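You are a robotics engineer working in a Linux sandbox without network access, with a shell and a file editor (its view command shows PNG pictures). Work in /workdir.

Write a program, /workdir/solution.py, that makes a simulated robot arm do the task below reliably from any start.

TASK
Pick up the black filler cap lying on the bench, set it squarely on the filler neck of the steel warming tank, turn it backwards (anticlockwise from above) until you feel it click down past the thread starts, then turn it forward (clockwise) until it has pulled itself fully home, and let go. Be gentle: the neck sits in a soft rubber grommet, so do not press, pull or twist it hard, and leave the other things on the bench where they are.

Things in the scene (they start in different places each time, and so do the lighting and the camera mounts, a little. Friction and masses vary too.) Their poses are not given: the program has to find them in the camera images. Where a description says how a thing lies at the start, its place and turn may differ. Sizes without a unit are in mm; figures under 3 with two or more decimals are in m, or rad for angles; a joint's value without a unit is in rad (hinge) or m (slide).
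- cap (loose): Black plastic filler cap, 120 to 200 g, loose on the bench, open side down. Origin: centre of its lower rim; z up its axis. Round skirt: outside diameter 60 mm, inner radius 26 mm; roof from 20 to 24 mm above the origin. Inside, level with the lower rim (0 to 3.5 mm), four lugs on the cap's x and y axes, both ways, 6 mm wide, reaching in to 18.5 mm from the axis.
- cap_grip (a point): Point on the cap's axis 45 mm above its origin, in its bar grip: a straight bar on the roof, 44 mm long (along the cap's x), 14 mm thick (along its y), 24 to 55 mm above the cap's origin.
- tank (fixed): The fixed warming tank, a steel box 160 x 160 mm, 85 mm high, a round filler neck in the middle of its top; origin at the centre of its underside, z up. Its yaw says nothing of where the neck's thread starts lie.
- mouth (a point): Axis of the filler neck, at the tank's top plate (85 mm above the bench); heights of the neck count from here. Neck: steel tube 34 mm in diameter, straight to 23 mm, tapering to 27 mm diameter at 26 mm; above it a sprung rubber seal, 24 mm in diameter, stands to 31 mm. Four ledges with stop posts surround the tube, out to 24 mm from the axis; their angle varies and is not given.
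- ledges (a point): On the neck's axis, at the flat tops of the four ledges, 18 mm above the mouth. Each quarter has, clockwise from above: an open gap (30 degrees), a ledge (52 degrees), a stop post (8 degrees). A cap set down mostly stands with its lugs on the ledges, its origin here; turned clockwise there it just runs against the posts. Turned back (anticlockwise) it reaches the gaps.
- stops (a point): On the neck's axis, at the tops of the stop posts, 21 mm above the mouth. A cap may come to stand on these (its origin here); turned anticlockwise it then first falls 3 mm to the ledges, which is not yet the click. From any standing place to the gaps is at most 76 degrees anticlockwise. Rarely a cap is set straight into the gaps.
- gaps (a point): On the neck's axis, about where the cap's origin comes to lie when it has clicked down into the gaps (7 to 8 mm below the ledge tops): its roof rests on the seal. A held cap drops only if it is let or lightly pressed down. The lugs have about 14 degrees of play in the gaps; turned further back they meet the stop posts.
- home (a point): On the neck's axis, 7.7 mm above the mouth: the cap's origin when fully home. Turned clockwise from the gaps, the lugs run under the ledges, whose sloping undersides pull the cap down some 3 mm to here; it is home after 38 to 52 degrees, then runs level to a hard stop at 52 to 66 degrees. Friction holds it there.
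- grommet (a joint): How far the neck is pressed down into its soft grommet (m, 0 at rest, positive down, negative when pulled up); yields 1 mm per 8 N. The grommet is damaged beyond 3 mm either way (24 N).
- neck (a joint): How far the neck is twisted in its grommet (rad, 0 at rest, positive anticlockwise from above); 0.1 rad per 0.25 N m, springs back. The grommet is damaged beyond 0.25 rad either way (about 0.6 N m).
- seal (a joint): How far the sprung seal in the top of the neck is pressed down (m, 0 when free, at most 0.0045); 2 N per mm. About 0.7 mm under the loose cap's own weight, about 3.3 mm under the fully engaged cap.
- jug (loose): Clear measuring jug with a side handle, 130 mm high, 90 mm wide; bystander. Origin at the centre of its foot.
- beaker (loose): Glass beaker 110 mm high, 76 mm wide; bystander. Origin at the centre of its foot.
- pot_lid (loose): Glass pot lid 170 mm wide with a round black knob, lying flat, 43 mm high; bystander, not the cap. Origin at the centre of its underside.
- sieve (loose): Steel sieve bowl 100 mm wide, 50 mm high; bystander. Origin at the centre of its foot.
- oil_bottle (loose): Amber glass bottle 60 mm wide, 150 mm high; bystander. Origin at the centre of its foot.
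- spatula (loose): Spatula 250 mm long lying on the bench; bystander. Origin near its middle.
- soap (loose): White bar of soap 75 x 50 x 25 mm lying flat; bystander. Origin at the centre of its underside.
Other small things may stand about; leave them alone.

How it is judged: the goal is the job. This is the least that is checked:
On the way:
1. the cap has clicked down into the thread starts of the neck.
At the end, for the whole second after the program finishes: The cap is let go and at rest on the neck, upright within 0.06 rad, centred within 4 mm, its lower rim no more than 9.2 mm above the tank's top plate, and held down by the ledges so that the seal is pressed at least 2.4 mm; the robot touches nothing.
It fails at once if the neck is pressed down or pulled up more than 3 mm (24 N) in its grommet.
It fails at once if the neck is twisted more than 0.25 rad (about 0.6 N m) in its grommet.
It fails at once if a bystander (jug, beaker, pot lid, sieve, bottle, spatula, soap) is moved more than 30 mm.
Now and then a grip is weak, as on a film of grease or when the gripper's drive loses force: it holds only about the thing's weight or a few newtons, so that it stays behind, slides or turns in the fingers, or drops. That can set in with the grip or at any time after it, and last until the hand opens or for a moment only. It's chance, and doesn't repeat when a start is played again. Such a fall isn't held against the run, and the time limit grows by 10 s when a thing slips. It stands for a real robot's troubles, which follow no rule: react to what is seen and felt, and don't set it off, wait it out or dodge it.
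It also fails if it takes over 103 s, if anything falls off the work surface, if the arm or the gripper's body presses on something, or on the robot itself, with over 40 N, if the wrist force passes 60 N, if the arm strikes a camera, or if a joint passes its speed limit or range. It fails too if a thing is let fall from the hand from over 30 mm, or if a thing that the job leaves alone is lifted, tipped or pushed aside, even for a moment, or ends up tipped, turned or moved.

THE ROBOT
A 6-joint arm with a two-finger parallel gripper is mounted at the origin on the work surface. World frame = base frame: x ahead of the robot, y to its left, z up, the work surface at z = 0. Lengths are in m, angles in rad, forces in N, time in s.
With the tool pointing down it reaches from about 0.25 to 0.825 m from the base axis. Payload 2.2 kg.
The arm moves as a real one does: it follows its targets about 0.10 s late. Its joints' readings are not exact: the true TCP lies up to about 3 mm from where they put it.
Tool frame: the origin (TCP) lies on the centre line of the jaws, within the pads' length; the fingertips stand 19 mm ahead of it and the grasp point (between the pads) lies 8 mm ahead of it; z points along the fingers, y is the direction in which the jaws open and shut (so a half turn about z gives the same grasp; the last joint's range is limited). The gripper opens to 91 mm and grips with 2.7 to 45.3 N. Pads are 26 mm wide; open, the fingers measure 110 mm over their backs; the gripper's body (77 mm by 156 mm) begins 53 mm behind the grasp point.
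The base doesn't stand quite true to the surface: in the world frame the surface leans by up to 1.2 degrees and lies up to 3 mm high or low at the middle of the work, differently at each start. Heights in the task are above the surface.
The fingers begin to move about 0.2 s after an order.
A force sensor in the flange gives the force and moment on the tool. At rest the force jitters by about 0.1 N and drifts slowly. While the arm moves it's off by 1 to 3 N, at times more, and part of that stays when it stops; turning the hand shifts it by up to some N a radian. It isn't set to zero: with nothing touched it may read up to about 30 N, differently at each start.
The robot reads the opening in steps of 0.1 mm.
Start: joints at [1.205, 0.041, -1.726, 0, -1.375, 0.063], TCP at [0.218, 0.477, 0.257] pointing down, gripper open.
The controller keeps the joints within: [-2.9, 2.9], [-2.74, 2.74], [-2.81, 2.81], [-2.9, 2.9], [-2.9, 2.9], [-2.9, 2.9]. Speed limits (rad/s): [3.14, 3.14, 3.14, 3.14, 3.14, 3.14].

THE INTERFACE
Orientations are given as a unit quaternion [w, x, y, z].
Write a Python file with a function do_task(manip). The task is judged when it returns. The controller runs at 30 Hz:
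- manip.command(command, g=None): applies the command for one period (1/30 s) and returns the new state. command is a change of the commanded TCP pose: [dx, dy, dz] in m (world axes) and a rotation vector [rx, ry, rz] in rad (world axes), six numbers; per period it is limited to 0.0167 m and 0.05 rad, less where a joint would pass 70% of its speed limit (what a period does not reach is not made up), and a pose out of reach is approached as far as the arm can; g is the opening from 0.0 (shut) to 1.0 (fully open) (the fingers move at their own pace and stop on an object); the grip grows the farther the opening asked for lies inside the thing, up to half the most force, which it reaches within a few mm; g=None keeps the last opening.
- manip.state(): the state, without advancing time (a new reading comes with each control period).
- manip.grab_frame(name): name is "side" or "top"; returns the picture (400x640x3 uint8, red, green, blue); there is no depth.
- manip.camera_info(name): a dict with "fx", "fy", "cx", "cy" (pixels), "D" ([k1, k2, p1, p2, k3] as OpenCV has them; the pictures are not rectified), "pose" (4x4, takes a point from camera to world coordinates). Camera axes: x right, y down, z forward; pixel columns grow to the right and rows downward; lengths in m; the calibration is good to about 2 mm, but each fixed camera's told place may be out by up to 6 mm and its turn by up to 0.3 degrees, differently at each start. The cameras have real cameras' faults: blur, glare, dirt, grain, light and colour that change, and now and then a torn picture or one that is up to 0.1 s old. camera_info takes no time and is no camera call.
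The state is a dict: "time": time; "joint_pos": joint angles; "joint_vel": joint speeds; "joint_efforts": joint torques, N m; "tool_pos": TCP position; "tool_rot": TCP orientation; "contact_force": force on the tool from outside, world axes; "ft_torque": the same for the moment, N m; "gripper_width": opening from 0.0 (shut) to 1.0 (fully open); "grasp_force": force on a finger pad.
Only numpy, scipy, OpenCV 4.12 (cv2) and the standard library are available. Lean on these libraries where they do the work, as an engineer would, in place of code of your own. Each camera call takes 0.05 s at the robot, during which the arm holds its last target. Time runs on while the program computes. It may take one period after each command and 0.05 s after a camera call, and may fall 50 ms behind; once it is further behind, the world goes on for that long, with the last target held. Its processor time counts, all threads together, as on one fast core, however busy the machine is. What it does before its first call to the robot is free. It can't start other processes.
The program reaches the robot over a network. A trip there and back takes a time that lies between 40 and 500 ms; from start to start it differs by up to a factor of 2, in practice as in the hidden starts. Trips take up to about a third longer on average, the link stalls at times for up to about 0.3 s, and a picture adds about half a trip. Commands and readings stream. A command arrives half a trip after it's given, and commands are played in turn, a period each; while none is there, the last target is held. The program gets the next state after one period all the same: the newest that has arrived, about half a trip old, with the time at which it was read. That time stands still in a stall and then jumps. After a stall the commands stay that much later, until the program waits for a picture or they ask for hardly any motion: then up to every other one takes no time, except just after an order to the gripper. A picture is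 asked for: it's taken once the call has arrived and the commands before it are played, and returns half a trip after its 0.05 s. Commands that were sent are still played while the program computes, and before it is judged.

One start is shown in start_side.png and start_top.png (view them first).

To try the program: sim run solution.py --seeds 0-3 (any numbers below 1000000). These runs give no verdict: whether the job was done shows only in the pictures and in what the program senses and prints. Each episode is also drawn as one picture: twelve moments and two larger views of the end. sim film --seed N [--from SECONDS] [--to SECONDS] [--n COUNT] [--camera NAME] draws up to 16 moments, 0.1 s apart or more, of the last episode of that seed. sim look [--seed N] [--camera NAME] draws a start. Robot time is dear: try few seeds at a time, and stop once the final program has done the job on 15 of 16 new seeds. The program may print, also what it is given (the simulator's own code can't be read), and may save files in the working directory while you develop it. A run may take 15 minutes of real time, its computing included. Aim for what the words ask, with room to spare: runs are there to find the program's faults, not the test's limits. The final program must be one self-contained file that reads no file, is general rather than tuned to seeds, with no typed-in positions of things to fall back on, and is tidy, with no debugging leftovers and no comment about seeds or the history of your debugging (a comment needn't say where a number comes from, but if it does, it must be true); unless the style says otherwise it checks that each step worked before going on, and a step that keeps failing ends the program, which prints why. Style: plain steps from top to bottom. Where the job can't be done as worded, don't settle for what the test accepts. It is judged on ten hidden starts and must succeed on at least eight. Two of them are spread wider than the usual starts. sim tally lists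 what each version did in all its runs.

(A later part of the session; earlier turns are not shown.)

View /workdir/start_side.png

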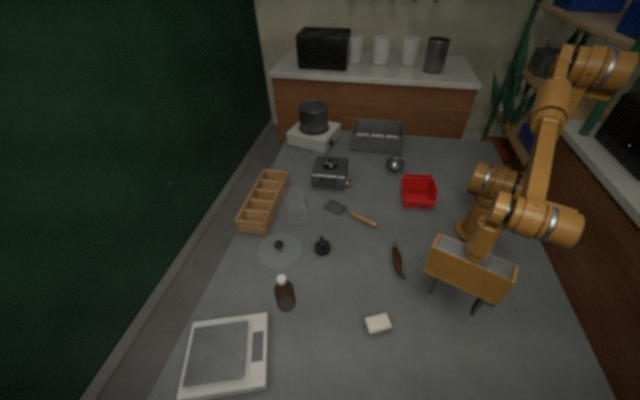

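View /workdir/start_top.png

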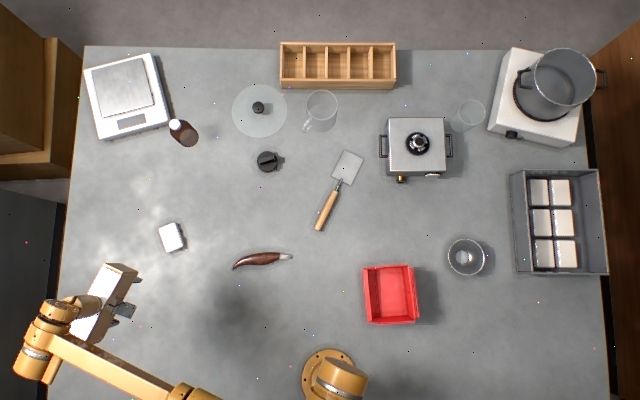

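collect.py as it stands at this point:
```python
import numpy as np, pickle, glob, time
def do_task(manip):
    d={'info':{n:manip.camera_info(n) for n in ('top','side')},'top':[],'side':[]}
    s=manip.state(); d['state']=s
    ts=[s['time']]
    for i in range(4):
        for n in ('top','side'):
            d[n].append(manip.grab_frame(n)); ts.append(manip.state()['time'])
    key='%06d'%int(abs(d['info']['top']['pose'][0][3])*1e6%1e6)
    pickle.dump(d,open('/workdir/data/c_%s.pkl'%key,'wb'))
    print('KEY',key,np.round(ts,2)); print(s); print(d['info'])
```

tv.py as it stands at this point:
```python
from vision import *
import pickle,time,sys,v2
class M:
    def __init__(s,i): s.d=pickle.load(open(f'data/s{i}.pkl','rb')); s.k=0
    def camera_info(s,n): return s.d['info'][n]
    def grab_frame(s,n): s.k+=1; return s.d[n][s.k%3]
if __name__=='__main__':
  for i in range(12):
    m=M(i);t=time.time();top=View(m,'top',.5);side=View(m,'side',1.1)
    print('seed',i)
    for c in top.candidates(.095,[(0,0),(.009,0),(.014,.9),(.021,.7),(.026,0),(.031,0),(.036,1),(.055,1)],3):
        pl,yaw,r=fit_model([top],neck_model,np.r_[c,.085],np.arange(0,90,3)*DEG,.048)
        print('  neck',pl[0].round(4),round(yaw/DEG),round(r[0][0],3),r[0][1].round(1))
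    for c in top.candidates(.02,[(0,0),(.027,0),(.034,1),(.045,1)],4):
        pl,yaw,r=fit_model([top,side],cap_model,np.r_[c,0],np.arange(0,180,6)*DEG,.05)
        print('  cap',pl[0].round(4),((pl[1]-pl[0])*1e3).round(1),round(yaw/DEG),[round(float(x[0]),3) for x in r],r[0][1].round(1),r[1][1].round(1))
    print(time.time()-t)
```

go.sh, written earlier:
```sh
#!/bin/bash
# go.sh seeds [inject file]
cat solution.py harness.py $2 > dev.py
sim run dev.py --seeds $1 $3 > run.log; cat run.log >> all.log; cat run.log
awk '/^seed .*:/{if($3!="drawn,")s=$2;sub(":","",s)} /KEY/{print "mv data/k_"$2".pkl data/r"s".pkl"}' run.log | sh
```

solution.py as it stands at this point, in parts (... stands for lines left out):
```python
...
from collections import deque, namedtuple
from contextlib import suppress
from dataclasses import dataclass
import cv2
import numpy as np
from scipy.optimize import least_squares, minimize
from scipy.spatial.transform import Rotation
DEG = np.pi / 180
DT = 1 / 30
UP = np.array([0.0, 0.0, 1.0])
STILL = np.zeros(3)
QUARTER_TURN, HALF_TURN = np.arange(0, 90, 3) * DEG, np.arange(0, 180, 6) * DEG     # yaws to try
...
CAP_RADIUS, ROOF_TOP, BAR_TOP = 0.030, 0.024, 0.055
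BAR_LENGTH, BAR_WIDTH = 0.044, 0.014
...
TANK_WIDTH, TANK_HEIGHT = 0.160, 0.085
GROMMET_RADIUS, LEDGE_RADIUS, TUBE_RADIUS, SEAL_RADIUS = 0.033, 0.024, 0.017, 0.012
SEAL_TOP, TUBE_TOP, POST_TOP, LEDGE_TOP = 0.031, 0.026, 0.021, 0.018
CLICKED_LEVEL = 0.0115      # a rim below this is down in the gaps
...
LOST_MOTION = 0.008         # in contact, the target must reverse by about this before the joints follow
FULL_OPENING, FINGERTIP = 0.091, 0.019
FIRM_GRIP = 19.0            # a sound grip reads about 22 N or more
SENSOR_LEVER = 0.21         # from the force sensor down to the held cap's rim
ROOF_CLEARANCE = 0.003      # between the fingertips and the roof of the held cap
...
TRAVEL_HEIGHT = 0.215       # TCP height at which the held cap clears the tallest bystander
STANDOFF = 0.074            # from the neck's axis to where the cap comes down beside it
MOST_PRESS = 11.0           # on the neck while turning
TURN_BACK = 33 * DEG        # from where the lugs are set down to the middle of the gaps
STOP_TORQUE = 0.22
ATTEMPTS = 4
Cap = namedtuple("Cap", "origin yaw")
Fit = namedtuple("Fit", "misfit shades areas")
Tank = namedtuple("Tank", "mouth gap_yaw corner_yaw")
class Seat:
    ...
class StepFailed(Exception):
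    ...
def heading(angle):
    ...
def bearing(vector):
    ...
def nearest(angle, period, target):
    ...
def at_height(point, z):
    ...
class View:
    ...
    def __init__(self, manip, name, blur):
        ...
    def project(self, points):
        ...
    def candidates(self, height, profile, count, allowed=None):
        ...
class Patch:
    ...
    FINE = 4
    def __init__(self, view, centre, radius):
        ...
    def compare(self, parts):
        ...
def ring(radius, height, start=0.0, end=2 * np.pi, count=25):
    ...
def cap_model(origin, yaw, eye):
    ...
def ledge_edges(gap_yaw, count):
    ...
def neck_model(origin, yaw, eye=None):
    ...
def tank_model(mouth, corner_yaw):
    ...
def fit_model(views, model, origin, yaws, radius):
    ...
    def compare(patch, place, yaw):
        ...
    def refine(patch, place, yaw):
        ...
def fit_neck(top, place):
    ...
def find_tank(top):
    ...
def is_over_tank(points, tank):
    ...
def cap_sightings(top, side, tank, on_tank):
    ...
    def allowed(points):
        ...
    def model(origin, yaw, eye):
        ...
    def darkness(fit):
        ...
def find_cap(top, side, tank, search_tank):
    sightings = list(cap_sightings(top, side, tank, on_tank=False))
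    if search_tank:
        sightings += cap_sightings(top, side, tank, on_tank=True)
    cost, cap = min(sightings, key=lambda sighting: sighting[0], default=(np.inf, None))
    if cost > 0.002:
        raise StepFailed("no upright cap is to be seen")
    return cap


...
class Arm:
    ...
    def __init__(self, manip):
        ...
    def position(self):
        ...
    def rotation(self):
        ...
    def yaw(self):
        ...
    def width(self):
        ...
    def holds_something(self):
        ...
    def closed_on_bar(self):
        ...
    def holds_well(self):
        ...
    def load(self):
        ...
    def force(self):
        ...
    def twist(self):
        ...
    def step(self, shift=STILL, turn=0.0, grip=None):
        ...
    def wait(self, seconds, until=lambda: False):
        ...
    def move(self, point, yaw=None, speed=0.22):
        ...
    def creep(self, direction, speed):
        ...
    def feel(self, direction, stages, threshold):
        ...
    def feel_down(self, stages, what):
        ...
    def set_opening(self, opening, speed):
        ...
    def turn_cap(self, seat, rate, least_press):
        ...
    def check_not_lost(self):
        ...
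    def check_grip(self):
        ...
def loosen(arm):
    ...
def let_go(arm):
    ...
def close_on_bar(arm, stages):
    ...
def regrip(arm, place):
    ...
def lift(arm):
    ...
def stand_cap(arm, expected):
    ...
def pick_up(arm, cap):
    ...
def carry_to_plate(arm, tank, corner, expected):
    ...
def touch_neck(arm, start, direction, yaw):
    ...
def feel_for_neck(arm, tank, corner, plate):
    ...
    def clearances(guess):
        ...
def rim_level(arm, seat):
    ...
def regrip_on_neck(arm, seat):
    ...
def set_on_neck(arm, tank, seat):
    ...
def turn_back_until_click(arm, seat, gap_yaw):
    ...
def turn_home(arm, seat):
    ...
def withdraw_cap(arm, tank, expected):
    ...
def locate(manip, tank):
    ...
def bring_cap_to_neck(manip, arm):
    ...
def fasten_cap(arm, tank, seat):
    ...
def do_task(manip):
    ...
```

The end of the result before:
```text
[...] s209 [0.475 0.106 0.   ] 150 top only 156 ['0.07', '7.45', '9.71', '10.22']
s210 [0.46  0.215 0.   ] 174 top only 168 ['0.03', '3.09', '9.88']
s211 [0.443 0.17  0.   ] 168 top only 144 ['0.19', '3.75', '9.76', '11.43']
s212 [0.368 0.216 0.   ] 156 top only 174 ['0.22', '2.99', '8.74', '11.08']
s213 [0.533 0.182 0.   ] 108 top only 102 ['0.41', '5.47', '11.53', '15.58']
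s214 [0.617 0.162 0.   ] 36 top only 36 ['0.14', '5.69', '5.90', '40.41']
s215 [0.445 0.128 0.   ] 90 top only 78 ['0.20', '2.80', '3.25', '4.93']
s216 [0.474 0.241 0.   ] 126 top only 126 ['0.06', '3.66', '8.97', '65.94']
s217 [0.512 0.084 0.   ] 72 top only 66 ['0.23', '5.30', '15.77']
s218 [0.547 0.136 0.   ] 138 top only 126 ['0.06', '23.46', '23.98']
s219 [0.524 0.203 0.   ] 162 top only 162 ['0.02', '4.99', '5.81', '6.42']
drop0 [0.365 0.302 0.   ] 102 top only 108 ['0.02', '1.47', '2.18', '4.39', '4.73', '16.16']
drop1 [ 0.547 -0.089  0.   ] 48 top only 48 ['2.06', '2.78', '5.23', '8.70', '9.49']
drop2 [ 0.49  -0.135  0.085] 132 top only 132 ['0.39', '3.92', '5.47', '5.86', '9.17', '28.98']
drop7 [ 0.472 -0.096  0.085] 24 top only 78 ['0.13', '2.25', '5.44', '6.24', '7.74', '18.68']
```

```bash
cd /workdir; sed -i 's/if cost > 0.002:/if cost > 0.0014:/' solution.py; ./go.sh 7 inject.py | grep -v -E "close_on_bar|find_tank|KEY"; cat solution.py
```

```text
seed 7: ran (83.88 s, 1.93 s of it while the program computed)
  peaks (forces smoothed over 0.04 s; joint_speed as a share of its limit): {'wrist_N': 13.73, 'joint_speed': 0.57}
  printed:
    find_cap Cap(origin=([0.555 , 0.1914, 0.    ]), yaw=(2.0943951023931953))
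    pick_up 0.13645332734380144 t=13.4 [555.5062 192.0916 157.1746] yaw -60.0 Fz -2.7..13.3 Fxy 2.6 Mz -0.12..0.07
    INJECT 15.2917
    carry_to_plate EXC t=16.5 [490.7725 -66.0928 169.6154] yaw 30.0 Fz -2.6..0.6 Fxy 0.4 Mz -0.02..0.06
    Starting over: the cap has slipped out of the hand
    find_cap Cap(origin=([ 0.4787, -0.0931,  0.085 ]), yaw=(0.3141592653589793)) t=19.1 [244.8413 418.5235 252.9745] yaw 61.8 Fz 0.0..0.0 Fxy 0.0 Mz 0.00..0.00
    pick_up 0.1326968571588818 t=36.0 [480.4343 -92.4935 209.535 ] yaw 17.9 Fz -2.7..13.3 Fxy 3.7 Mz -0.08..0.11
    regrip  t=46.8 [490.6832 -66.3282 132.0428] yaw 30.0 Fz -0.5..14.4 Fxy 5.9 Mz -0.02..0.06
    carry_to_plate 0.13204277696895705 t=46.8 [490.6832 -66.3282 132.0428] yaw 30.0 Fz -1.8..14.4 Fxy 5.9 Mz -0.02..0.06
    feel_for_neck Seat(tcp=([ 0.5304, -0.1292,  0.132 ]), offset=(0.0031040758160692313)) t=59.9 [575.1841 -99.5642 142.3521] yaw -60.0 Fz -1.7..3.1 Fxy 8.9 Mz -0.07..0.04
    set_on_neck  t=68.9 [ 528.0858 -127.2332  148.4756] yaw -33.0 Fz -1.0..3.4 Fxy 6.4 Mz -0.03..0.02
    turn_back_until_click  t=74.2 [ 527.5612 -129.0505  139.2816] yaw 2.2 Fz -0.8..9.6 Fxy 2.8 Mz -0.05..0.00
    turn_home  t=80.9 [ 528.0391 -127.5483  136.8306] yaw -62.9 Fz 3.3..9.4 Fxy 3.2 Mz 0.00..0.28
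    The cap is home.
seed 7 drawn, picture: /workdir/pics/film_58_7.png
1 run
"""Put the filler cap on the neck of the warming tank.

The cameras find cap and neck to about a centimetre, which is too coarse for the fit. So the held
cap is first touched lightly to the tank's top plate and to the outside of the neck. Then it is set
on, turned back until it clicks down, turned forward to its stop and let go.
"""
from collections import deque, namedtuple
from contextlib import suppress
from dataclasses import dataclass

import cv2
import numpy as np
from scipy.optimize import least_squares, minimize
from scipy.spatial.transform import Rotation

DEG = np.pi / 180
DT = 1 / 30
UP = np.array([0.0, 0.0, 1.0])
STILL = np.zeros(3)
QUARTER_TURN, HALF_TURN = np.arange(0, 90, 3) * DEG, np.arange(0, 180, 6) * DEG     # yaws to try

# The cap; heights above its lower rim.
CAP_RADIUS, ROOF_TOP, BAR_TOP = 0.030, 0.024, 0.055
BAR_LENGTH, BAR_WIDTH = 0.044, 0.014
# The tank and its neck; the neck's heights are above the top plate.
TANK_WIDTH, TANK_HEIGHT = 0.160, 0.085
GROMMET_RADIUS, LEDGE_RADIUS, TUBE_RADIUS, SEAL_RADIUS = 0.033, 0.024, 0.017, 0.012
SEAL_TOP, TUBE_TOP, POST_TOP, LEDGE_TOP = 0.031, 0.026, 0.021, 0.018
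CLICKED_LEVEL = 0.0115      # a rim below this is down in the gaps
# The arm and its gripper.
LOST_MOTION = 0.008         # in contact, the target must reverse by about this before the joints follow
FULL_OPENING, FINGERTIP = 0.091, 0.019
FIRM_GRIP = 19.0            # a sound grip reads about 22 N or more
SENSOR_LEVER = 0.21         # from the force sensor down to the held cap's rim
ROOF_CLEARANCE = 0.003      # between the fingertips and the roof of the held cap
# The way the job is done.
TRAVEL_HEIGHT = 0.215       # TCP height at which the held cap clears the tallest bystander
STANDOFF = 0.074            # from the neck's axis to where the cap comes down beside it
MOST_PRESS = 11.0           # on the neck while turning
TURN_BACK = 33 * DEG        # from where the lugs are set down to the middle of the gaps
STOP_TORQUE = 0.22
ATTEMPTS = 4

Cap = namedtuple("Cap", "origin yaw")
Fit = namedtuple("Fit", "misfit shades areas")
Tank = namedtuple("Tank", "mouth gap_yaw corner_yaw")


@dataclass
class Seat:
    """The neck as it was felt."""
    tcp: np.ndarray         # TCP position that would put a centred cap's origin at the mouth
    offset: float           # the cap's axis from the TCP, along the tool's x


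class StepFailed(Exception):
    """A step's check did not pass."""


def heading(angle):
    return np.array([np.cos(angle), np.sin(angle), 0.0])


def bearing(vector):
    return np.arctan2(vector[1], vector[0])


def nearest(angle, period, target):
    """The angle, changed by whole periods so as to lie nearest to the target."""
    return angle + period * np.round((target - angle) / period)


def at_height(point, z):
    return np.array([point[0], point[1], z])


# ---------------------------------------------------------------- seeing

class View:
    """A denoised grey picture from one camera, with that camera's geometry."""

    def __init__(self, manip, name, blur):
        info = manip.camera_info(name)
        self.K = np.array([[info["fx"], 0, info["cx"]], [0, info["fy"], info["cy"]], [0, 0, 1]])
        self.D = np.array(info["D"], float)
        self.pose = np.array(info["pose"], float)
        self.blur = blur
        colour = np.median([manip.grab_frame(name) for _ in range(3)], axis=0)
        self.grey = np.sqrt(colour.mean(axis=2)).astype(np.float32)

    def project(self, points):
        local = (np.reshape(points, (-1, 3)) - self.pose[:3, 3]) @ self.pose[:3, :3]
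        return cv2.projectPoints(local, np.zeros(3), np.zeros(3), self.K, self.D)[0][:, 0]

    def candidates(self, height, profile, count, allowed=None):
        """Reachable places on a level plane that look most like a round brightness profile."""
        step = 0.003
        x, y = np.meshgrid(np.arange(0.0, 0.9, step), np.arange(-0.75, 0.75, step), indexing="ij")
        grid = np.dstack([x, y, np.full_like(x, height)])
        pixels = self.project(grid).reshape(*x.shape, 2)
        plan = cv2.remap(self.grey, pixels.astype(np.float32), None, cv2.INTER_LINEAR,
                         borderMode=cv2.BORDER_REPLICATE)
        radii, levels = zip(*profile)
        half = int(radii[-1] / step)
        radius = np.hypot(*np.mgrid[-half:half + 1, -half:half + 1]) * step
        template = np.interp(radius, radii, levels).astype(np.float32)
        score = np.pad(cv2.matchTemplate(plan, template, cv2.TM_CCOEFF_NORMED), half)
        score[(np.hypot(x, y) < 0.23) | (np.hypot(x, y) > 0.83)] = -1
        if allowed:
            score[~allowed(grid)] = -1
        places = []
        for _ in range(count):
            best = np.unravel_index(score.argmax(), score.shape)
            places.append((x[best], y[best]))
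            score[np.hypot(x - x[best], y - y[best]) < 0.04] = -1
        return places


class Patch:
    """A cut-out of a view, to be compared with a model made of evenly shaded convex parts."""
    FINE = 4

    def __init__(self, view, centre, radius):
        self.view = view
        pixel, edge = view.project([centre, centre + radius * view.pose[:3, 0]])
        half = int(np.linalg.norm(edge - pixel)) + 1
        self.size = 2 * half + 1
        self.corner = np.round(pixel) - half
        rows, columns = np.mgrid[-half:half + 1, -half:half + 1] / half
        self.inside = np.hypot(rows, columns) <= 1
        cut = cv2.getRectSubPix(view.grey, (self.size, self.size), tuple(np.round(pixel)))
        self.values = cut[self.inside].astype(float)
        self.background = [np.ones(self.inside.sum()), rows[self.inside], columns[self.inside]]

    def compare(self, parts):
        """The share of the variance that the model leaves unexplained, and each part's shade and area."""
        pixels = (self.view.project(np.vstack(parts)) - self.corner + 0.5) * self.FINE - 0.5
        outlines = np.split(np.round(pixels * 16).astype(np.int32), np.cumsum([len(p) for p in parts])[:-1])
        labels = np.zeros((self.size * self.FINE,) * 2, np.uint8)
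        for label, outline in enumerate(outlines, 1):
            cv2.fillConvexPoly(labels, cv2.convexHull(outline), label, shift=4)
        columns = []
        for label in range(1, len(parts) + 1):
            mask = cv2.resize(np.float32(labels == label), (self.size,) * 2, interpolation=cv2.INTER_AREA)
            columns.append(cv2.GaussianBlur(mask, (0, 0), self.view.blur)[self.inside])
        basis = np.array(columns + self.background)
        shades = np.linalg.solve(basis @ basis.T + 1e-3 * np.eye(len(basis)), basis @ self.values)
        misfit = (np.var(self.values - shades @ basis) + 1e-4) / (np.var(self.values) + 1e-4)
        return Fit(misfit, shades[:len(parts)], np.sum(columns, axis=1) + 1e-6)


def ring(radius, height, start=0.0, end=2 * np.pi, count=25):
    angles = np.linspace(start, end, count)
    return np.column_stack([radius * np.cos(angles), radius * np.sin(angles), np.full(count, height)])


def cap_model(origin, yaw, eye):
    """Skirt, roof, the two sides of the bar that face the eye, and the bar's top."""
    along, across = heading(yaw) * BAR_LENGTH / 2, heading(yaw + np.pi / 2) * BAR_WIDTH / 2
    along, across = (np.copysign(1, v @ (eye - origin)) * v for v in (along, across))
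    roof = ring(CAP_RADIUS, ROOF_TOP)
    parts = [np.vstack([ring(CAP_RADIUS, 0), roof]), roof,
             [along + s * across + z * UP for s in (-1, 1) for z in (ROOF_TOP, BAR_TOP)],
             [s * along + across + z * UP for s in (-1, 1) for z in (ROOF_TOP, BAR_TOP)],
             [s * along + t * across + BAR_TOP * UP for s in (-1, 1) for t in (-1, 1)]]
    return [origin + np.array(part) for part in parts]


def ledge_edges(gap_yaw, count):
    return [ring(LEDGE_RADIUS, LEDGE_TOP, a + 15 * DEG, a + 75 * DEG, count) for a in gap_yaw + np.arange(4) * np.pi / 2]


def neck_model(origin, yaw, eye=None):
    """Grommet, four ledges, tube and seal; yaw is the direction of the middle of a gap."""
    ledges = [np.vstack([edge, LEDGE_TOP * UP]) for edge in ledge_edges(yaw, 6)]
    parts = [ring(GROMMET_RADIUS, 0.001), *ledges,
             np.vstack([ring(TUBE_RADIUS, LEDGE_TOP), ring(TUBE_RADIUS, TUBE_TOP - 0.003)]),
             np.vstack([ring(SEAL_RADIUS, TUBE_TOP), ring(SEAL_RADIUS, SEAL_TOP)])]
    return [origin + part for part in parts]


def tank_model(mouth, corner_yaw):
    """The whole box, its top plate and the grommet."""
    plate = mouth + ring(TANK_WIDTH / np.sqrt(2), 0, corner_yaw, corner_yaw + 2 * np.pi, 5)
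    return [np.vstack([plate, plate - TANK_HEIGHT * UP]), plate, mouth + ring(GROMMET_RADIUS, 0)]


def fit_model(views, model, origin, yaws, radius):
    """Fit one yaw to all views and, as their calibrations differ, a place to each of them.

    Returns the places, the yaw and, per view, how well the result fits.
    """
    patches = [Patch(view, origin + 0.02 * UP, radius) for view in views]

    def compare(patch, place, yaw):
        return patch.compare(model(place, yaw, patch.view.pose[:3, 3]))

    def refine(patch, place, yaw):
        shift = minimize(lambda d: compare(patch, place + [*d, 0], yaw)[0], [0, 0], method="Nelder-Mead",
                         options={"initial_simplex": [[0, 0], [0.003, 0], [0, 0.003]], "xatol": 3e-4,
                                  "fatol": 1, "maxfev": 40}).x
        return place + [*shift, 0]

    places, yaw = [origin] * len(views), yaws[0]
    for _ in range(3):
        places = [refine(patch, place, yaw) for patch, place in zip(patches, places)]
        yaw = min(yaws, key=lambda a: sum(np.log(compare(*pair, a)[0]) for pair in zip(patches, places)))
    return places, yaw, [compare(*pair, yaw) for pair in zip(patches, places)]


def fit_neck(top, place):
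    """The mouth and the direction of a gap, or None if no bare neck shows at this place."""
    (mouth,), gap_yaw, (fit,) = fit_model([top], neck_model, at_height(place, TANK_HEIGHT), QUARTER_TURN, 0.048)
    grommet, ledges, seal = fit.shades[0], fit.shades[1:5].mean(), fit.shades[6]
    if fit.misfit < 0.4 and grommet < -1 and ledges > grommet / 2 and seal < ledges:
        return mouth, gap_yaw
    return None


def find_tank(top):
    """The neck shows as a dark seal, within bright ledges, within a dark grommet on a bright plate."""
    profile = [(0, 0), (0.009, 0), (0.014, 0.9), (0.021, 0.7), (0.026, 0), (0.031, 0), (0.036, 1), (0.055, 1)]
    for place in top.candidates(TANK_HEIGHT + LEDGE_TOP / 2, profile, 4):
        neck = fit_neck(top, place)
        if neck:
            mouth, gap_yaw = neck
            patch = Patch(top, mouth, 0.13)
            return Tank(mouth, gap_yaw, min(QUARTER_TURN, key=lambda a: patch.compare(tank_model(mouth, a)).misfit))
    raise StepFailed("the tank's neck is not to be seen")


def is_over_tank(points, tank):
    sides = np.array([heading(tank.corner_yaw + turn) for turn in (45 * DEG, -45 * DEG)])
    return np.abs((points - tank.mouth) @ sides.T).max(axis=-1) < TANK_WIDTH / 2


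def cap_sightings(top, side, tank, on_tank):
    """Dark discs on the bench or on the tank, each as (how badly it fits an upright cap, its pose)."""
    support = TANK_HEIGHT if on_tank else 0.0
    scenery = tank_model(tank.mouth, tank.corner_yaw)[:2] + neck_model(tank.mouth, tank.gap_yaw) if on_tank else []
    keep_out = 0.045 if on_tank and fit_neck(top, tank.mouth) else 0.0

    def allowed(points):
        off_neck = np.linalg.norm((points - tank.mouth)[..., :2], axis=-1) >= keep_out
        return (is_over_tank(points, tank) == on_tank) & off_neck

    def model(origin, yaw, eye):
        return scenery + cap_model(origin, yaw, eye)

    def darkness(fit):
        plate = fit.shades[1] if on_tank else 0.0
        return plate - np.average(fit.shades[len(scenery):], weights=fit.areas[len(scenery):])

    profile = [(0, 0), (0.027, 0), (0.034, 1), (0.045, 1)]
    for place in top.candidates(support + ROOF_TOP, profile, 2 if on_tank else 4, allowed):
        places, yaw, (top_fit, side_fit) = fit_model([top, side], model, at_height(place, support), HALF_TURN, 0.05)
        if darkness(top_fit) < 0.6:
            continue
        if not on_tank and darkness(side_fit) > 1.5 and np.linalg.norm(places[0] - places[1]) < 0.025:
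            origin = np.average(places, axis=0, weights=[0.6, 0.4])
        else:       # the side view is hidden or confused
            (origin,), yaw, _ = fit_model([top], model, places[0], HALF_TURN, 0.05)
        contrast = darkness(top_fit) + max(darkness(side_fit), 0.0)
        yield top_fit.misfit ** 2 * side_fit.misfit / contrast, Cap(origin, yaw)


def find_cap(top, side, tank, search_tank):
    sightings = list(cap_sightings(top, side, tank, on_tank=False))
    if search_tank:
        sightings += cap_sightings(top, side, tank, on_tank=True)
    cost, cap = min(sightings, key=lambda sighting: sighting[0], default=(np.inf, None))
    if cost > 0.0014:
        raise StepFailed("no upright cap is to be seen")
    return cap


# ---------------------------------------------------------------- moving and feeling

class Arm:
    """The arm with its tool pointing down: the commanded pose, smooth moves and guarded moves."""

    def __init__(self, manip):
        self.manip = manip
        self.state = manip.state()
        self.loads = deque(maxlen=6)
        self.zero = np.zeros(6)
        self.idle_torques = []
        self.target, self.target_yaw = self.position, bearing(self.rotation.apply([1, 0, 0]))
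< truncated lines 308-364 >
...self.target + shift, self.target_yaw + turn
        self.loads.append(np.r_[self.state["contact_force"], self.state["ft_torque"]])
        self.grip_suspect |= not self.holds_well

    def wait(self, seconds, until=lambda: False):
        """Hold still until the readings have advanced by this long, or meet the condition."""
        end = self.state["time"] + seconds
        while self.state["time"] < end and not until():
            self.step()

    def move(self, point, yaw=None, speed=0.22):
        shift = point - self.target
        turn = 0.0 if yaw is None else yaw - self.target_yaw
        distance = np.linalg.norm(shift)
        seconds = max(distance / speed, 2 * np.sqrt(distance), abs(turn) / 0.9, 0.25)
        for share in np.diff(-np.cos(np.linspace(0, np.pi, int(seconds / DT) + 2)) / 2):
            self.step(shift * share, turn * share)
            if 0.1 < abs(self.state["joint_vel"][5]) < 0.45:
                self.idle_torques.append(abs(self.state["joint_efforts"][5]))

    def creep(self, direction, speed):
        """One slow step, never far ahead of the readings: that bounds the force when the link stalls."""
        ahead = (self.target - self.position) @ direction > 0.002 + 0.3 * speed
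        self.step(STILL if ahead else direction * speed * DT)

    def feel(self, direction, stages, threshold):
        """Creep through (distance, speed) stages. Returns where the TCP met resistance, or None."""
        start, began, calm, carrying = self.target, self.state["time"], 0, self.opening == 0
        while calm < self.loads.maxlen and self.state["time"] < began + 2:
            self.creep(direction, 0.005 if (self.target - start) @ direction < 0.003 else 0.0)
            slow = np.abs(self.state["joint_vel"]).max() < 0.06
            calm = calm + 1 if slow and self.state["time"] > began + 0.25 else 0
        self.zero = np.mean(self.loads, axis=0)
        for distance, speed in stages:
            end = self.state["time"] + 2 * distance / speed + 2
            while (self.target - start) @ direction < distance and self.state["time"] < end:
                if carrying:
                    self.check_not_lost()
                self.creep(direction, speed)
                if -self.force @ direction > threshold + 60 * speed:
                    return self.position
        return None

    def feel_down(self, stages, what):
        """Creep down through (height, speed) stages until something bears; returns the TCP's height."""
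        contact = self.feel(-UP, [(self.target[2] - height, speed) for height, speed in stages], 2.8)
        if contact is None:
            raise StepFailed(f"did not feel {what}")
        return contact[2]

    def set_opening(self, opening, speed):
        count = int(abs(opening - self.opening) / speed / DT) + 2
        for value in np.linspace(self.opening, opening, count)[1:]:
            self.step(grip=value / FULL_OPENING)
        self.opening = opening

    def turn_cap(self, seat, rate, least_press):
        """One period of turning about the cap's axis, sinking or rising to keep the pressure light."""
        ahead = (self.target_yaw - self.yaw) * np.sign(rate) > 1 * DEG + 0.4 * abs(rate)
        turn = 0.0 if ahead else rate * DT
        shift = seat.offset * (heading(self.target_yaw) - heading(self.target_yaw + turn))
        lead = self.target[2] - self.position[2]
        if self.force[2] < least_press and lead > -LOST_MOTION:
            shift -= max(0.004 * DT, lead / 4) * UP
        elif self.force[2] > MOST_PRESS and lead < LOST_MOTION:
            shift += 0.004 * DT * UP
        self.step(shift, turn)

    def check_not_lost(self):
        if not self.holds_something:
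            raise StepFailed("the cap has slipped out of the hand")

    def check_grip(self):
        if self.grip_suspect:
            raise StepFailed("the grip on the cap gave way")


# ---------------------------------------------------------------- the steps

def loosen(arm):
    """Open the fingers well clear of what they hold."""
    arm.set_opening(min(max(arm.width, BAR_WIDTH) + 0.016, FULL_OPENING), speed=1.0)
    arm.wait(1.0, until=lambda: arm.width > arm.opening - 0.004)


def let_go(arm):
    if arm.holds_something:
        loosen(arm)
    arm.move(at_height(arm.target, TRAVEL_HEIGHT))


def close_on_bar(arm, stages):
    """Feel for the cap's roof with the open fingertips, get clear of it and close just above it."""
    roof = arm.feel_down(stages, "the cap's roof")
    arm.move(at_height(arm.target, roof + LOST_MOTION))
    arm.move(at_height(arm.target, roof + ROOF_CLEARANCE))
    arm.wait(0.2)
    arm.set_opening(0.0, speed=0.05)
    arm.wait(1.0, until=lambda: arm.holds_well)
    arm.move(at_height(arm.target, arm.position[2]))
    arm.grip_suspect = not arm.holds_well


def regrip(arm, place):
    """Loosen the fingers so that the standing cap settles squarely, and take it afresh at this place."""
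    for _ in range(ATTEMPTS):
        loosen(arm)
        arm.move(at_height(place, arm.position[2] + 0.006))
        arm.wait(0.3)
        close_on_bar(arm, [(arm.target[2] - 0.05, 0.005)])
        if not arm.grip_suspect:
            return
        if not arm.closed_on_bar:
            break
    let_go(arm)
    raise StepFailed("did not get a firm grip on the cap's bar")


def lift(arm):
    arm.move(at_height(arm.target, TRAVEL_HEIGHT))
    arm.wait(0.2)
    arm.check_not_lost()


def stand_cap(arm, expected):
    """Lower the held cap until it stands, at about the expected TCP height; returns the true one."""
    arm.check_not_lost()
    arm.move(at_height(arm.target, min(arm.target[2], expected + 0.032)))
    height = arm.feel_down([(expected + 0.006, 0.014), (expected - 0.022, 0.006)], "anything under the cap")
    arm.check_not_lost()
    return height


def pick_up(arm, cap):
    """Lift the cap by its bar; returns the TCP height at which it should stand on the tank's top."""
    roof = cap.origin[2] + ROOF_TOP + FINGERTIP
    approach_speed = 0.018 if cap.origin[2] < TANK_HEIGHT / 2 else 0.007
    arm.set_opening(0.048, speed=1.0)
    arm.move(at_height(cap.origin, TRAVEL_HEIGHT), nearest(cap.yaw, np.pi, bearing(cap.origin)))
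    arm.move(at_height(cap.origin, roof + 0.04))
    close_on_bar(arm, [(roof + 0.008, approach_speed), (roof - 0.02, 0.006)])
    if not arm.closed_on_bar:
        let_go(arm)
        raise StepFailed("the fingers did not close on the cap's bar")
    if arm.grip_suspect:
        regrip(arm, arm.target)
    grip_height = arm.position[2]
    lift(arm)
    if not arm.holds_well:
        stand_cap(arm, grip_height)
        regrip(arm, arm.target)
        lift(arm)
    return grip_height - cap.origin[2] + TANK_HEIGHT


def carry_to_plate(arm, tank, corner, expected):
    """Stand the cap, soundly held, on the tank's top beside the neck; returns the TCP's height there."""
    easy_yaw = np.clip(arm.target_yaw, bearing(tank.mouth) - 45 * DEG, bearing(tank.mouth) + 45 * DEG)
    arm.move(at_height(tank.mouth + STANDOFF * heading(corner), TRAVEL_HEIGHT),
             nearest(corner + np.pi / 2, np.pi, easy_yaw))
    plate = stand_cap(arm, expected)
    if arm.grip_suspect or plate > expected + 0.006:
        regrip(arm, arm.target)
        plate = arm.position[2]
    return plate


def touch_neck(arm, start, direction, yaw):
    """Touch the neck with the outside of the cap's skirt; returns the TCP's place and yaw at contact."""
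    arm.move(start, yaw)
    contact = arm.feel(-heading(direction), [(0.042, 0.006)], 0.9)
    if contact is None:
        raise StepFailed("did not feel the neck")
    arm.move(at_height(contact + 0.014 * heading(direction), start[2]))
    arm.check_grip()
    return contact, yaw


def feel_for_neck(arm, tank, corner, plate):
    """Two touches across the bar give the neck's axis, and one along it the cap's offset in the hand."""
    yaw = nearest(corner, np.pi, bearing(tank.mouth))
    height, reach, next_corner = plate + 0.009, CAP_RADIUS + LEDGE_RADIUS, corner - np.pi / 2
    first = touch_neck(arm, at_height(arm.target, height), corner, arm.target_yaw)
    second = touch_neck(arm, arm.target, corner, yaw)
    axis = at_height(second[0] - reach * heading(corner), height)
    arm.move(axis + 0.08 * heading((corner + next_corner) / 2))
    third = touch_neck(arm, axis + (reach + 0.016) * heading(next_corner), next_corner, yaw)

    outline = np.vstack(ledge_edges(tank.gap_yaw, 61))[:, :2]

    def clearances(guess):
        return [np.linalg.norm(guess[:2] + outline - (tcp + guess[2] * heading(a))[:2], axis=1).min() - CAP_RADIUS
                for tcp, a in (first, second, third)]

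    x, y, offset = least_squares(clearances, [*tank.mouth[:2], 0.0], x_scale=0.01).x
    if np.linalg.norm([x, y] - tank.mouth[:2]) > 0.022 or abs(offset) > 0.016:
        raise StepFailed("the neck is not felt where it was seen")
    return Seat(np.array([x, y, plate]), offset)


def rim_level(arm, seat):
    return arm.position[2] - seat.tcp[2]


def regrip_on_neck(arm, seat):
    seat.offset = 0.0
    regrip(arm, seat.tcp)


def set_on_neck(arm, tank, seat):
    """Set the cap on with its lugs over the ledges, where it stands most squarely."""
    yaw = nearest(tank.gap_yaw - TURN_BACK, np.pi / 2, (arm.target_yaw + bearing(seat.tcp)) / 2)
    above = seat.tcp - seat.offset * heading(yaw) + (SEAL_TOP + 0.01) * UP
    arm.move(at_height(arm.target, above[2]), yaw)
    arm.wait(0.2)
    arm.check_grip()
    beside, distance = arm.target, np.linalg.norm(above - arm.target)
    if arm.feel((above - beside) / distance, [(distance - 0.008, 0.04)], 1.0) is not None:
        arm.move(beside)
        raise StepFailed("the cap hangs too low to pass over the neck")
    arm.check_not_lost()
    arm.move(above)
    stages = [(TUBE_TOP - 0.002, 0.006), (LEDGE_TOP, 0.004), (-0.01, 0.003)]
    with suppress(StepFailed):      # a cap that slips out here lands on the neck, and is taken again below
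        arm.feel_down([(seat.tcp[2] + level, speed) for level, speed in stages], "the neck under the cap")
    if abs(rim_level(arm, seat) - LEDGE_TOP) > 0.0045 or abs(seat.offset) > 0.007 or arm.grip_suspect:
        regrip_on_neck(arm, seat)
    if rim_level(arm, seat) > LEDGE_TOP + 0.0045:
        raise StepFailed("the cap stands on top of the neck, not around it")


def turn_back_until_click(arm, seat, gap_yaw):
    """Turn anticlockwise while the cap bears on the neck; when it gives way, follow it down.

    A cap that is down already, as after a new grip, is turned back to where the gaps were seen.
    """
    stood_high = rim_level(arm, seat) > CLICKED_LEVEL
    limit = min(arm.target_yaw + 100 * DEG, bearing(seat.tcp) + 160 * DEG)
    end = arm.state["time"] + 16
    while arm.state["time"] < end and arm.target_yaw < limit:
        arm.check_grip()
        bears, blocked = arm.force[2] > 3.2, arm.twist < -0.2
        if bears and rim_level(arm, seat) < CLICKED_LEVEL and (stood_high or blocked or arm.target_yaw > gap_yaw):
            return
        if blocked:
            arm.turn_cap(seat, -7 * DEG, least_press=7.0)
        else:
            arm.turn_cap(seat, 12 * DEG if bears else 0.0, least_press=3.7)
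    raise StepFailed("the cap did not click down")


def turn_home(arm, seat):
    """Turn clockwise until the stop is felt, then ease off so that the grommet is left untwisted.

    Only lugs that have run under the ledges can turn this far at this depth.
    """
    click_yaw, end = arm.target_yaw, arm.state["time"] + 16
    while (arm.twist < STOP_TORQUE and not arm.grip_suspect and arm.target_yaw > click_yaw - 78 * DEG
           and arm.state["time"] < end):
        near_stop = arm.target_yaw < click_yaw - 52 * DEG or arm.twist > STOP_TORQUE / 2
        arm.turn_cap(seat, (-7 if near_stop else -13) * DEG, least_press=-2.0)
    turned, stopped = click_yaw - arm.yaw, arm.twist >= STOP_TORQUE
    for _ in range(15):
        arm.turn_cap(seat, 12 * DEG, least_press=-2.0)
    if not stopped:
        arm.check_grip()
        raise StepFailed("the cap turns on without meeting its stop")
    if turned < 52 * DEG or rim_level(arm, seat) > CLICKED_LEVEL:
        raise StepFailed(f"the cap sticks after {turned / DEG:.0f} degrees")


def withdraw_cap(arm, tank, expected):
    """Lift the cap after a failed try. It gets a new grip on the tank's top: here, or at its next stop."""
    arm.grip_suspect = True
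    if np.linalg.norm((arm.target - tank.mouth)[:2]) > 0.045:
        stand_cap(arm, expected)
        regrip(arm, arm.target)
    lift(arm)


def locate(manip, tank):
    """Look for tank and cap. If the tank is known, the cap has been lost and may stand on it."""
    search_tank = tank is not None
    for _ in range(ATTEMPTS):
        top, side = View(manip, "top", blur=0.5), View(manip, "side", blur=1.1)
        try:
            tank = tank or find_tank(top)
            return tank, find_cap(top, side, tank, search_tank)
        except StepFailed as failure:
            print(f"Looking again: {failure}")
    raise StepFailed("could not find the tank and an upright cap")


def bring_cap_to_neck(manip, arm):
    tank, cap = locate(manip, None)
    # Work over the tank's two corners that face the side camera, which could see a cap left there.
    facing = bearing(np.array(manip.camera_info("side")["pose"])[:3, 3] - tank.mouth)
    corner = nearest(tank.corner_yaw, np.pi / 2, facing + 45 * DEG)
    expected = None
    for attempt in range(ATTEMPTS):
        if attempt and not arm.holds_something:
            let_go(arm)
            arm.move(*arm.lookout, speed=0.28)
            tank, cap = locate(manip, tank)
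        try:
            if arm.holds_something:
                withdraw_cap(arm, tank, expected)
            else:
                expected = pick_up(arm, cap)
            plate = carry_to_plate(arm, tank, corner, expected)
            seat = feel_for_neck(arm, tank, corner, plate)
            set_on_neck(arm, tank, seat)
            return tank, seat
        except StepFailed as failure:
            print(f"Starting over: {failure}")
    raise StepFailed("could not get the cap onto the neck")


def fasten_cap(arm, tank, seat):
    gap_yaw = nearest(tank.gap_yaw, np.pi / 2, arm.target_yaw + TURN_BACK)
    for attempt in range(ATTEMPTS):
        try:
            if attempt:
                regrip_on_neck(arm, seat)
            turn_back_until_click(arm, seat, gap_yaw)
            turn_home(arm, seat)
            return
        except StepFailed as failure:
            print(f"Taking a new grip: {failure}")
    raise StepFailed("could not fasten the cap")


def do_task(manip):
    arm = Arm(manip)
    try:
        tank, seat = bring_cap_to_neck(manip, arm)
        try:
            fasten_cap(arm, tank, seat)
        finally:
            let_go(arm)
        print("The cap is home.")
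    except StepFailed as failure:
        print(f"Giving up: {failure}")
    arm.wait(0.3)
```

```bash
cd /workdir; python3 - <<'E'
s=open('solution.py').read()
def rep(a,b):
    global s
    assert s.count(a)==1,(s.count(a),a)
    s=s.replace(a,b)
rep("    expected = None\n","    expected = TANK_HEIGHT + ROOF_TOP + ROOF_CLEARANCE + FINGERTIP\n")
rep("    if np.linalg.norm((arm.target - tank.mouth)[:2]) > 0.045:","    if is_over_tank(arm.target, tank) and np.linalg.norm((arm.target - tank.mouth)[:2]) > 0.045:")
rep("a + 75 * DEG, count) for a in","a + 75 * DEG, count)\n            for a in")
rep("yaw)[0], [0, 0]","yaw).misfit, [0, 0]")
rep("compare(*pair, a)[0])","compare(*pair, a).misfit)")
rep("SEAL_TOP, TUBE_TOP, POST_TOP, LEDGE_TOP = 0.031, 0.026, 0.021, 0.018","SEAL_TOP, TUBE_TOP, LEDGE_TOP = 0.031, 0.026, 0.018")
rep('''{turned / DEG:.0f} degrees")
''','''{turned / DEG:.0f} degrees")
    print(f"Felt the stop {turned / DEG:.0f} degrees on from the click, "
          f"the rim about {rim_level(arm, seat) * 1000:.0f} mm above the plate.")
''')
open('solution.py','w').write(s)
E
sim run solution.py --seeds 300-307 | tee f1.log
```

```text
seed 300: ran (53.04 s, 0.73 s of it while the program computed)
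  peaks (forces smoothed over 0.04 s; joint_speed as a share of its limit): {'wrist_N': 10.92, 'joint_speed': 0.44}
  printed:
    Felt the stop 63 degrees on from the click, the rim about 5 mm above the plate.
    The cap is home.
seed 301: ran (63.6 s, 0.88 s of it while the program computed)
  peaks (forces smoothed over 0.04 s; joint_speed as a share of its limit): {'wrist_N': 14.11, 'joint_speed': 0.49}
  printed:
    Felt the stop 66 degrees on from the click, the rim about 4 mm above the plate.
    The cap is home.
seed 302: ran (58.31 s, 0.71 s of it while the program computed)
  peaks (forces smoothed over 0.04 s; joint_speed as a share of its limit): {'wrist_N': 15.64, 'joint_speed': 0.44}
  printed:
    Felt the stop 63 degrees on from the click, the rim about 6 mm above the plate.
    The cap is home.
seed 303: ran (55.16 s, 0.77 s of it while the program computed)
  peaks (forces smoothed over 0.04 s; joint_speed as a share of its limit): {'wrist_N': 15.12, 'joint_speed': 0.44}
  printed:
    Felt the stop 65 degrees on from the click, the rim about 6 mm above the plate.
    The cap is home.
seed 304: ran (56.94 s, 0.81 s of it while the program computed)
  peaks (forces smoothed over 0.04 s; joint_speed as a share of its limit): {'wrist_N': 14.72, 'joint_speed': 0.44}
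  printed:
    Felt the stop 66 degrees on from the click, the rim about 5 mm above the plate.
    The cap is home.
seed 305: ran (47.19 s, 4.34 s of it while the program computed)
  peaks (forces smoothed over 0.04 s; joint_speed as a share of its limit): {'wrist_N': 47.87, 'joint_speed': 0.28}
  printed:
    Starting over: the fingers did not close on the cap's bar
    Starting over: the fingers did not close on the cap's bar
    Starting over: the fingers did not close on the cap's bar
    Starting over: the fingers did not close on the cap's bar
    Giving up: could not get the cap onto the neck
seed 306: ran (59.72 s, 0.78 s of it while the program computed)
  peaks (forces smoothed over 0.04 s; joint_speed as a share of its limit): {'wrist_N': 16.4, 'joint_speed': 0.44}
  printed:
    Felt the stop 66 degrees on from the click, the rim about 4 mm above the plate.
    The cap is home.
seed 307: ran (61.88 s, 0.81 s of it while the program computed)
  peaks (forces smoothed over 0.04 s; joint_speed as a share of its limit): {'wrist_N': 12.19, 'joint_speed': 0.44}
  printed:
    Felt the stop 66 degrees on from the click, the rim about 5 mm above the plate.
    The cap is home.
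seed 300 drawn, picture: /workdir/pics/film_66_300.png
seed 301 drawn, picture: /workdir/pics/film_66_301.png
seed 302 drawn, picture: /workdir/pics/film_66_302.png
seed 303 drawn, picture: /workdir/pics/film_66_303.png
seed 304 drawn, picture: /workdir/pics/film_66_304.png
seed 305 drawn, picture: /workdir/pics/film_66_305.png
seed 306 drawn, picture: /workdir/pics/film_66_306.png
seed 307 drawn, picture: /workdir/pics/film_66_307.png
8 run
```

View /workdir/pics/film_66_305.png

```bash
cd /workdir; sim run collect.py --seeds 305 > c.log; mv data/c_$(grep KEY c.log | awk '{print $2}').pkl data/s305.pkl; python3 - <<'E'
import solution as S, numpy as np, cv2
from tv import M
m=M(305);top=S.View(m,'top',.5);side=S.View(m,'side',1.1)
t=S.find_tank(top);print(t)
o=sorted(S.cap_sightings(top,side,t,False),key=lambda x:x[0]);print(*o,sep='\n');c=o[0][1]
r=[]
for v,n in((top,'top'),(side,'side')):
    ce=np.round(v.project(c.origin)[0]);w=151
    im=cv2.resize(cv2.getRectSubPix(np.mean(m.d[n],0).astype(np.uint8),(w,w),tuple(ce)),(755,755),interpolation=cv2.INTER_CUBIC)[...,::-1].copy()
    body=np.array([c.origin+a*.0385*S.heading(c.yaw)+b*.078*S.heading(c.yaw+np.pi/2)+.13*S.UP for a in(-1,1) for b in(-1,1)])
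    for q in(body,S.cap_model(c.origin,c.yaw,v.pose[:3,3])[-1]): cv2.polylines(im,[cv2.convexHull(((v.project(q)-ce)*5+377).astype(np.int32))],True,(0,0,255))
    r.append(im)
cv2.imwrite('pics/z.png',np.hstack(r))
E
```

View /workdir/pics/z.png

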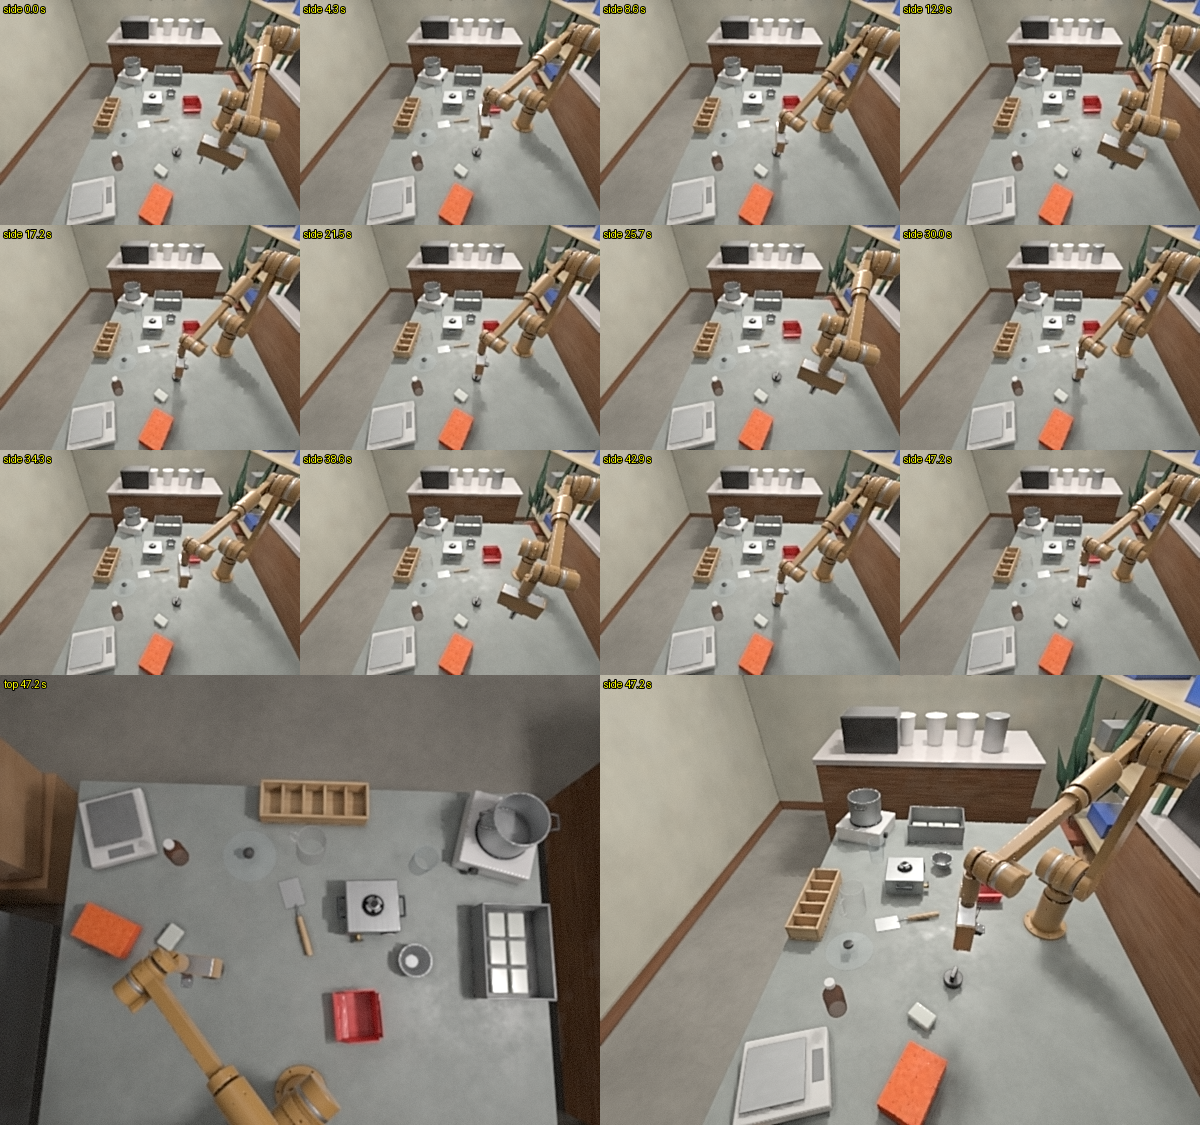

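```text
Tank(mouth=array([ 0.54280353, -0.19397131,  0.085     ]), gap_yaw=np.float64(1.413716694115407), corner_yaw=np.float64(0.8901179185171081))
(np.float64(0.00029607285762248045), Cap(origin=array([0.34620894, 0.28217212, 0.        ]), yaw=np.float64(3.036872898470133)))
(np.float64(0.002052979557213873), Cap(origin=array([ 0.30744492, -0.5080541 ,  0.        ]), yaw=np.float64(0.6283185307179586)))
(np.float64(0.0038807673103876893), Cap(origin=array([0.7020575 , 0.41204352, 0.        ]), yaw=np.float64(1.6755160819145565)))
(np.float64(0.006561244854238553), Cap(origin=array([0.70340526, 0.18723032, 0.        ]), yaw=np.float64(2.4085543677521746)))
```

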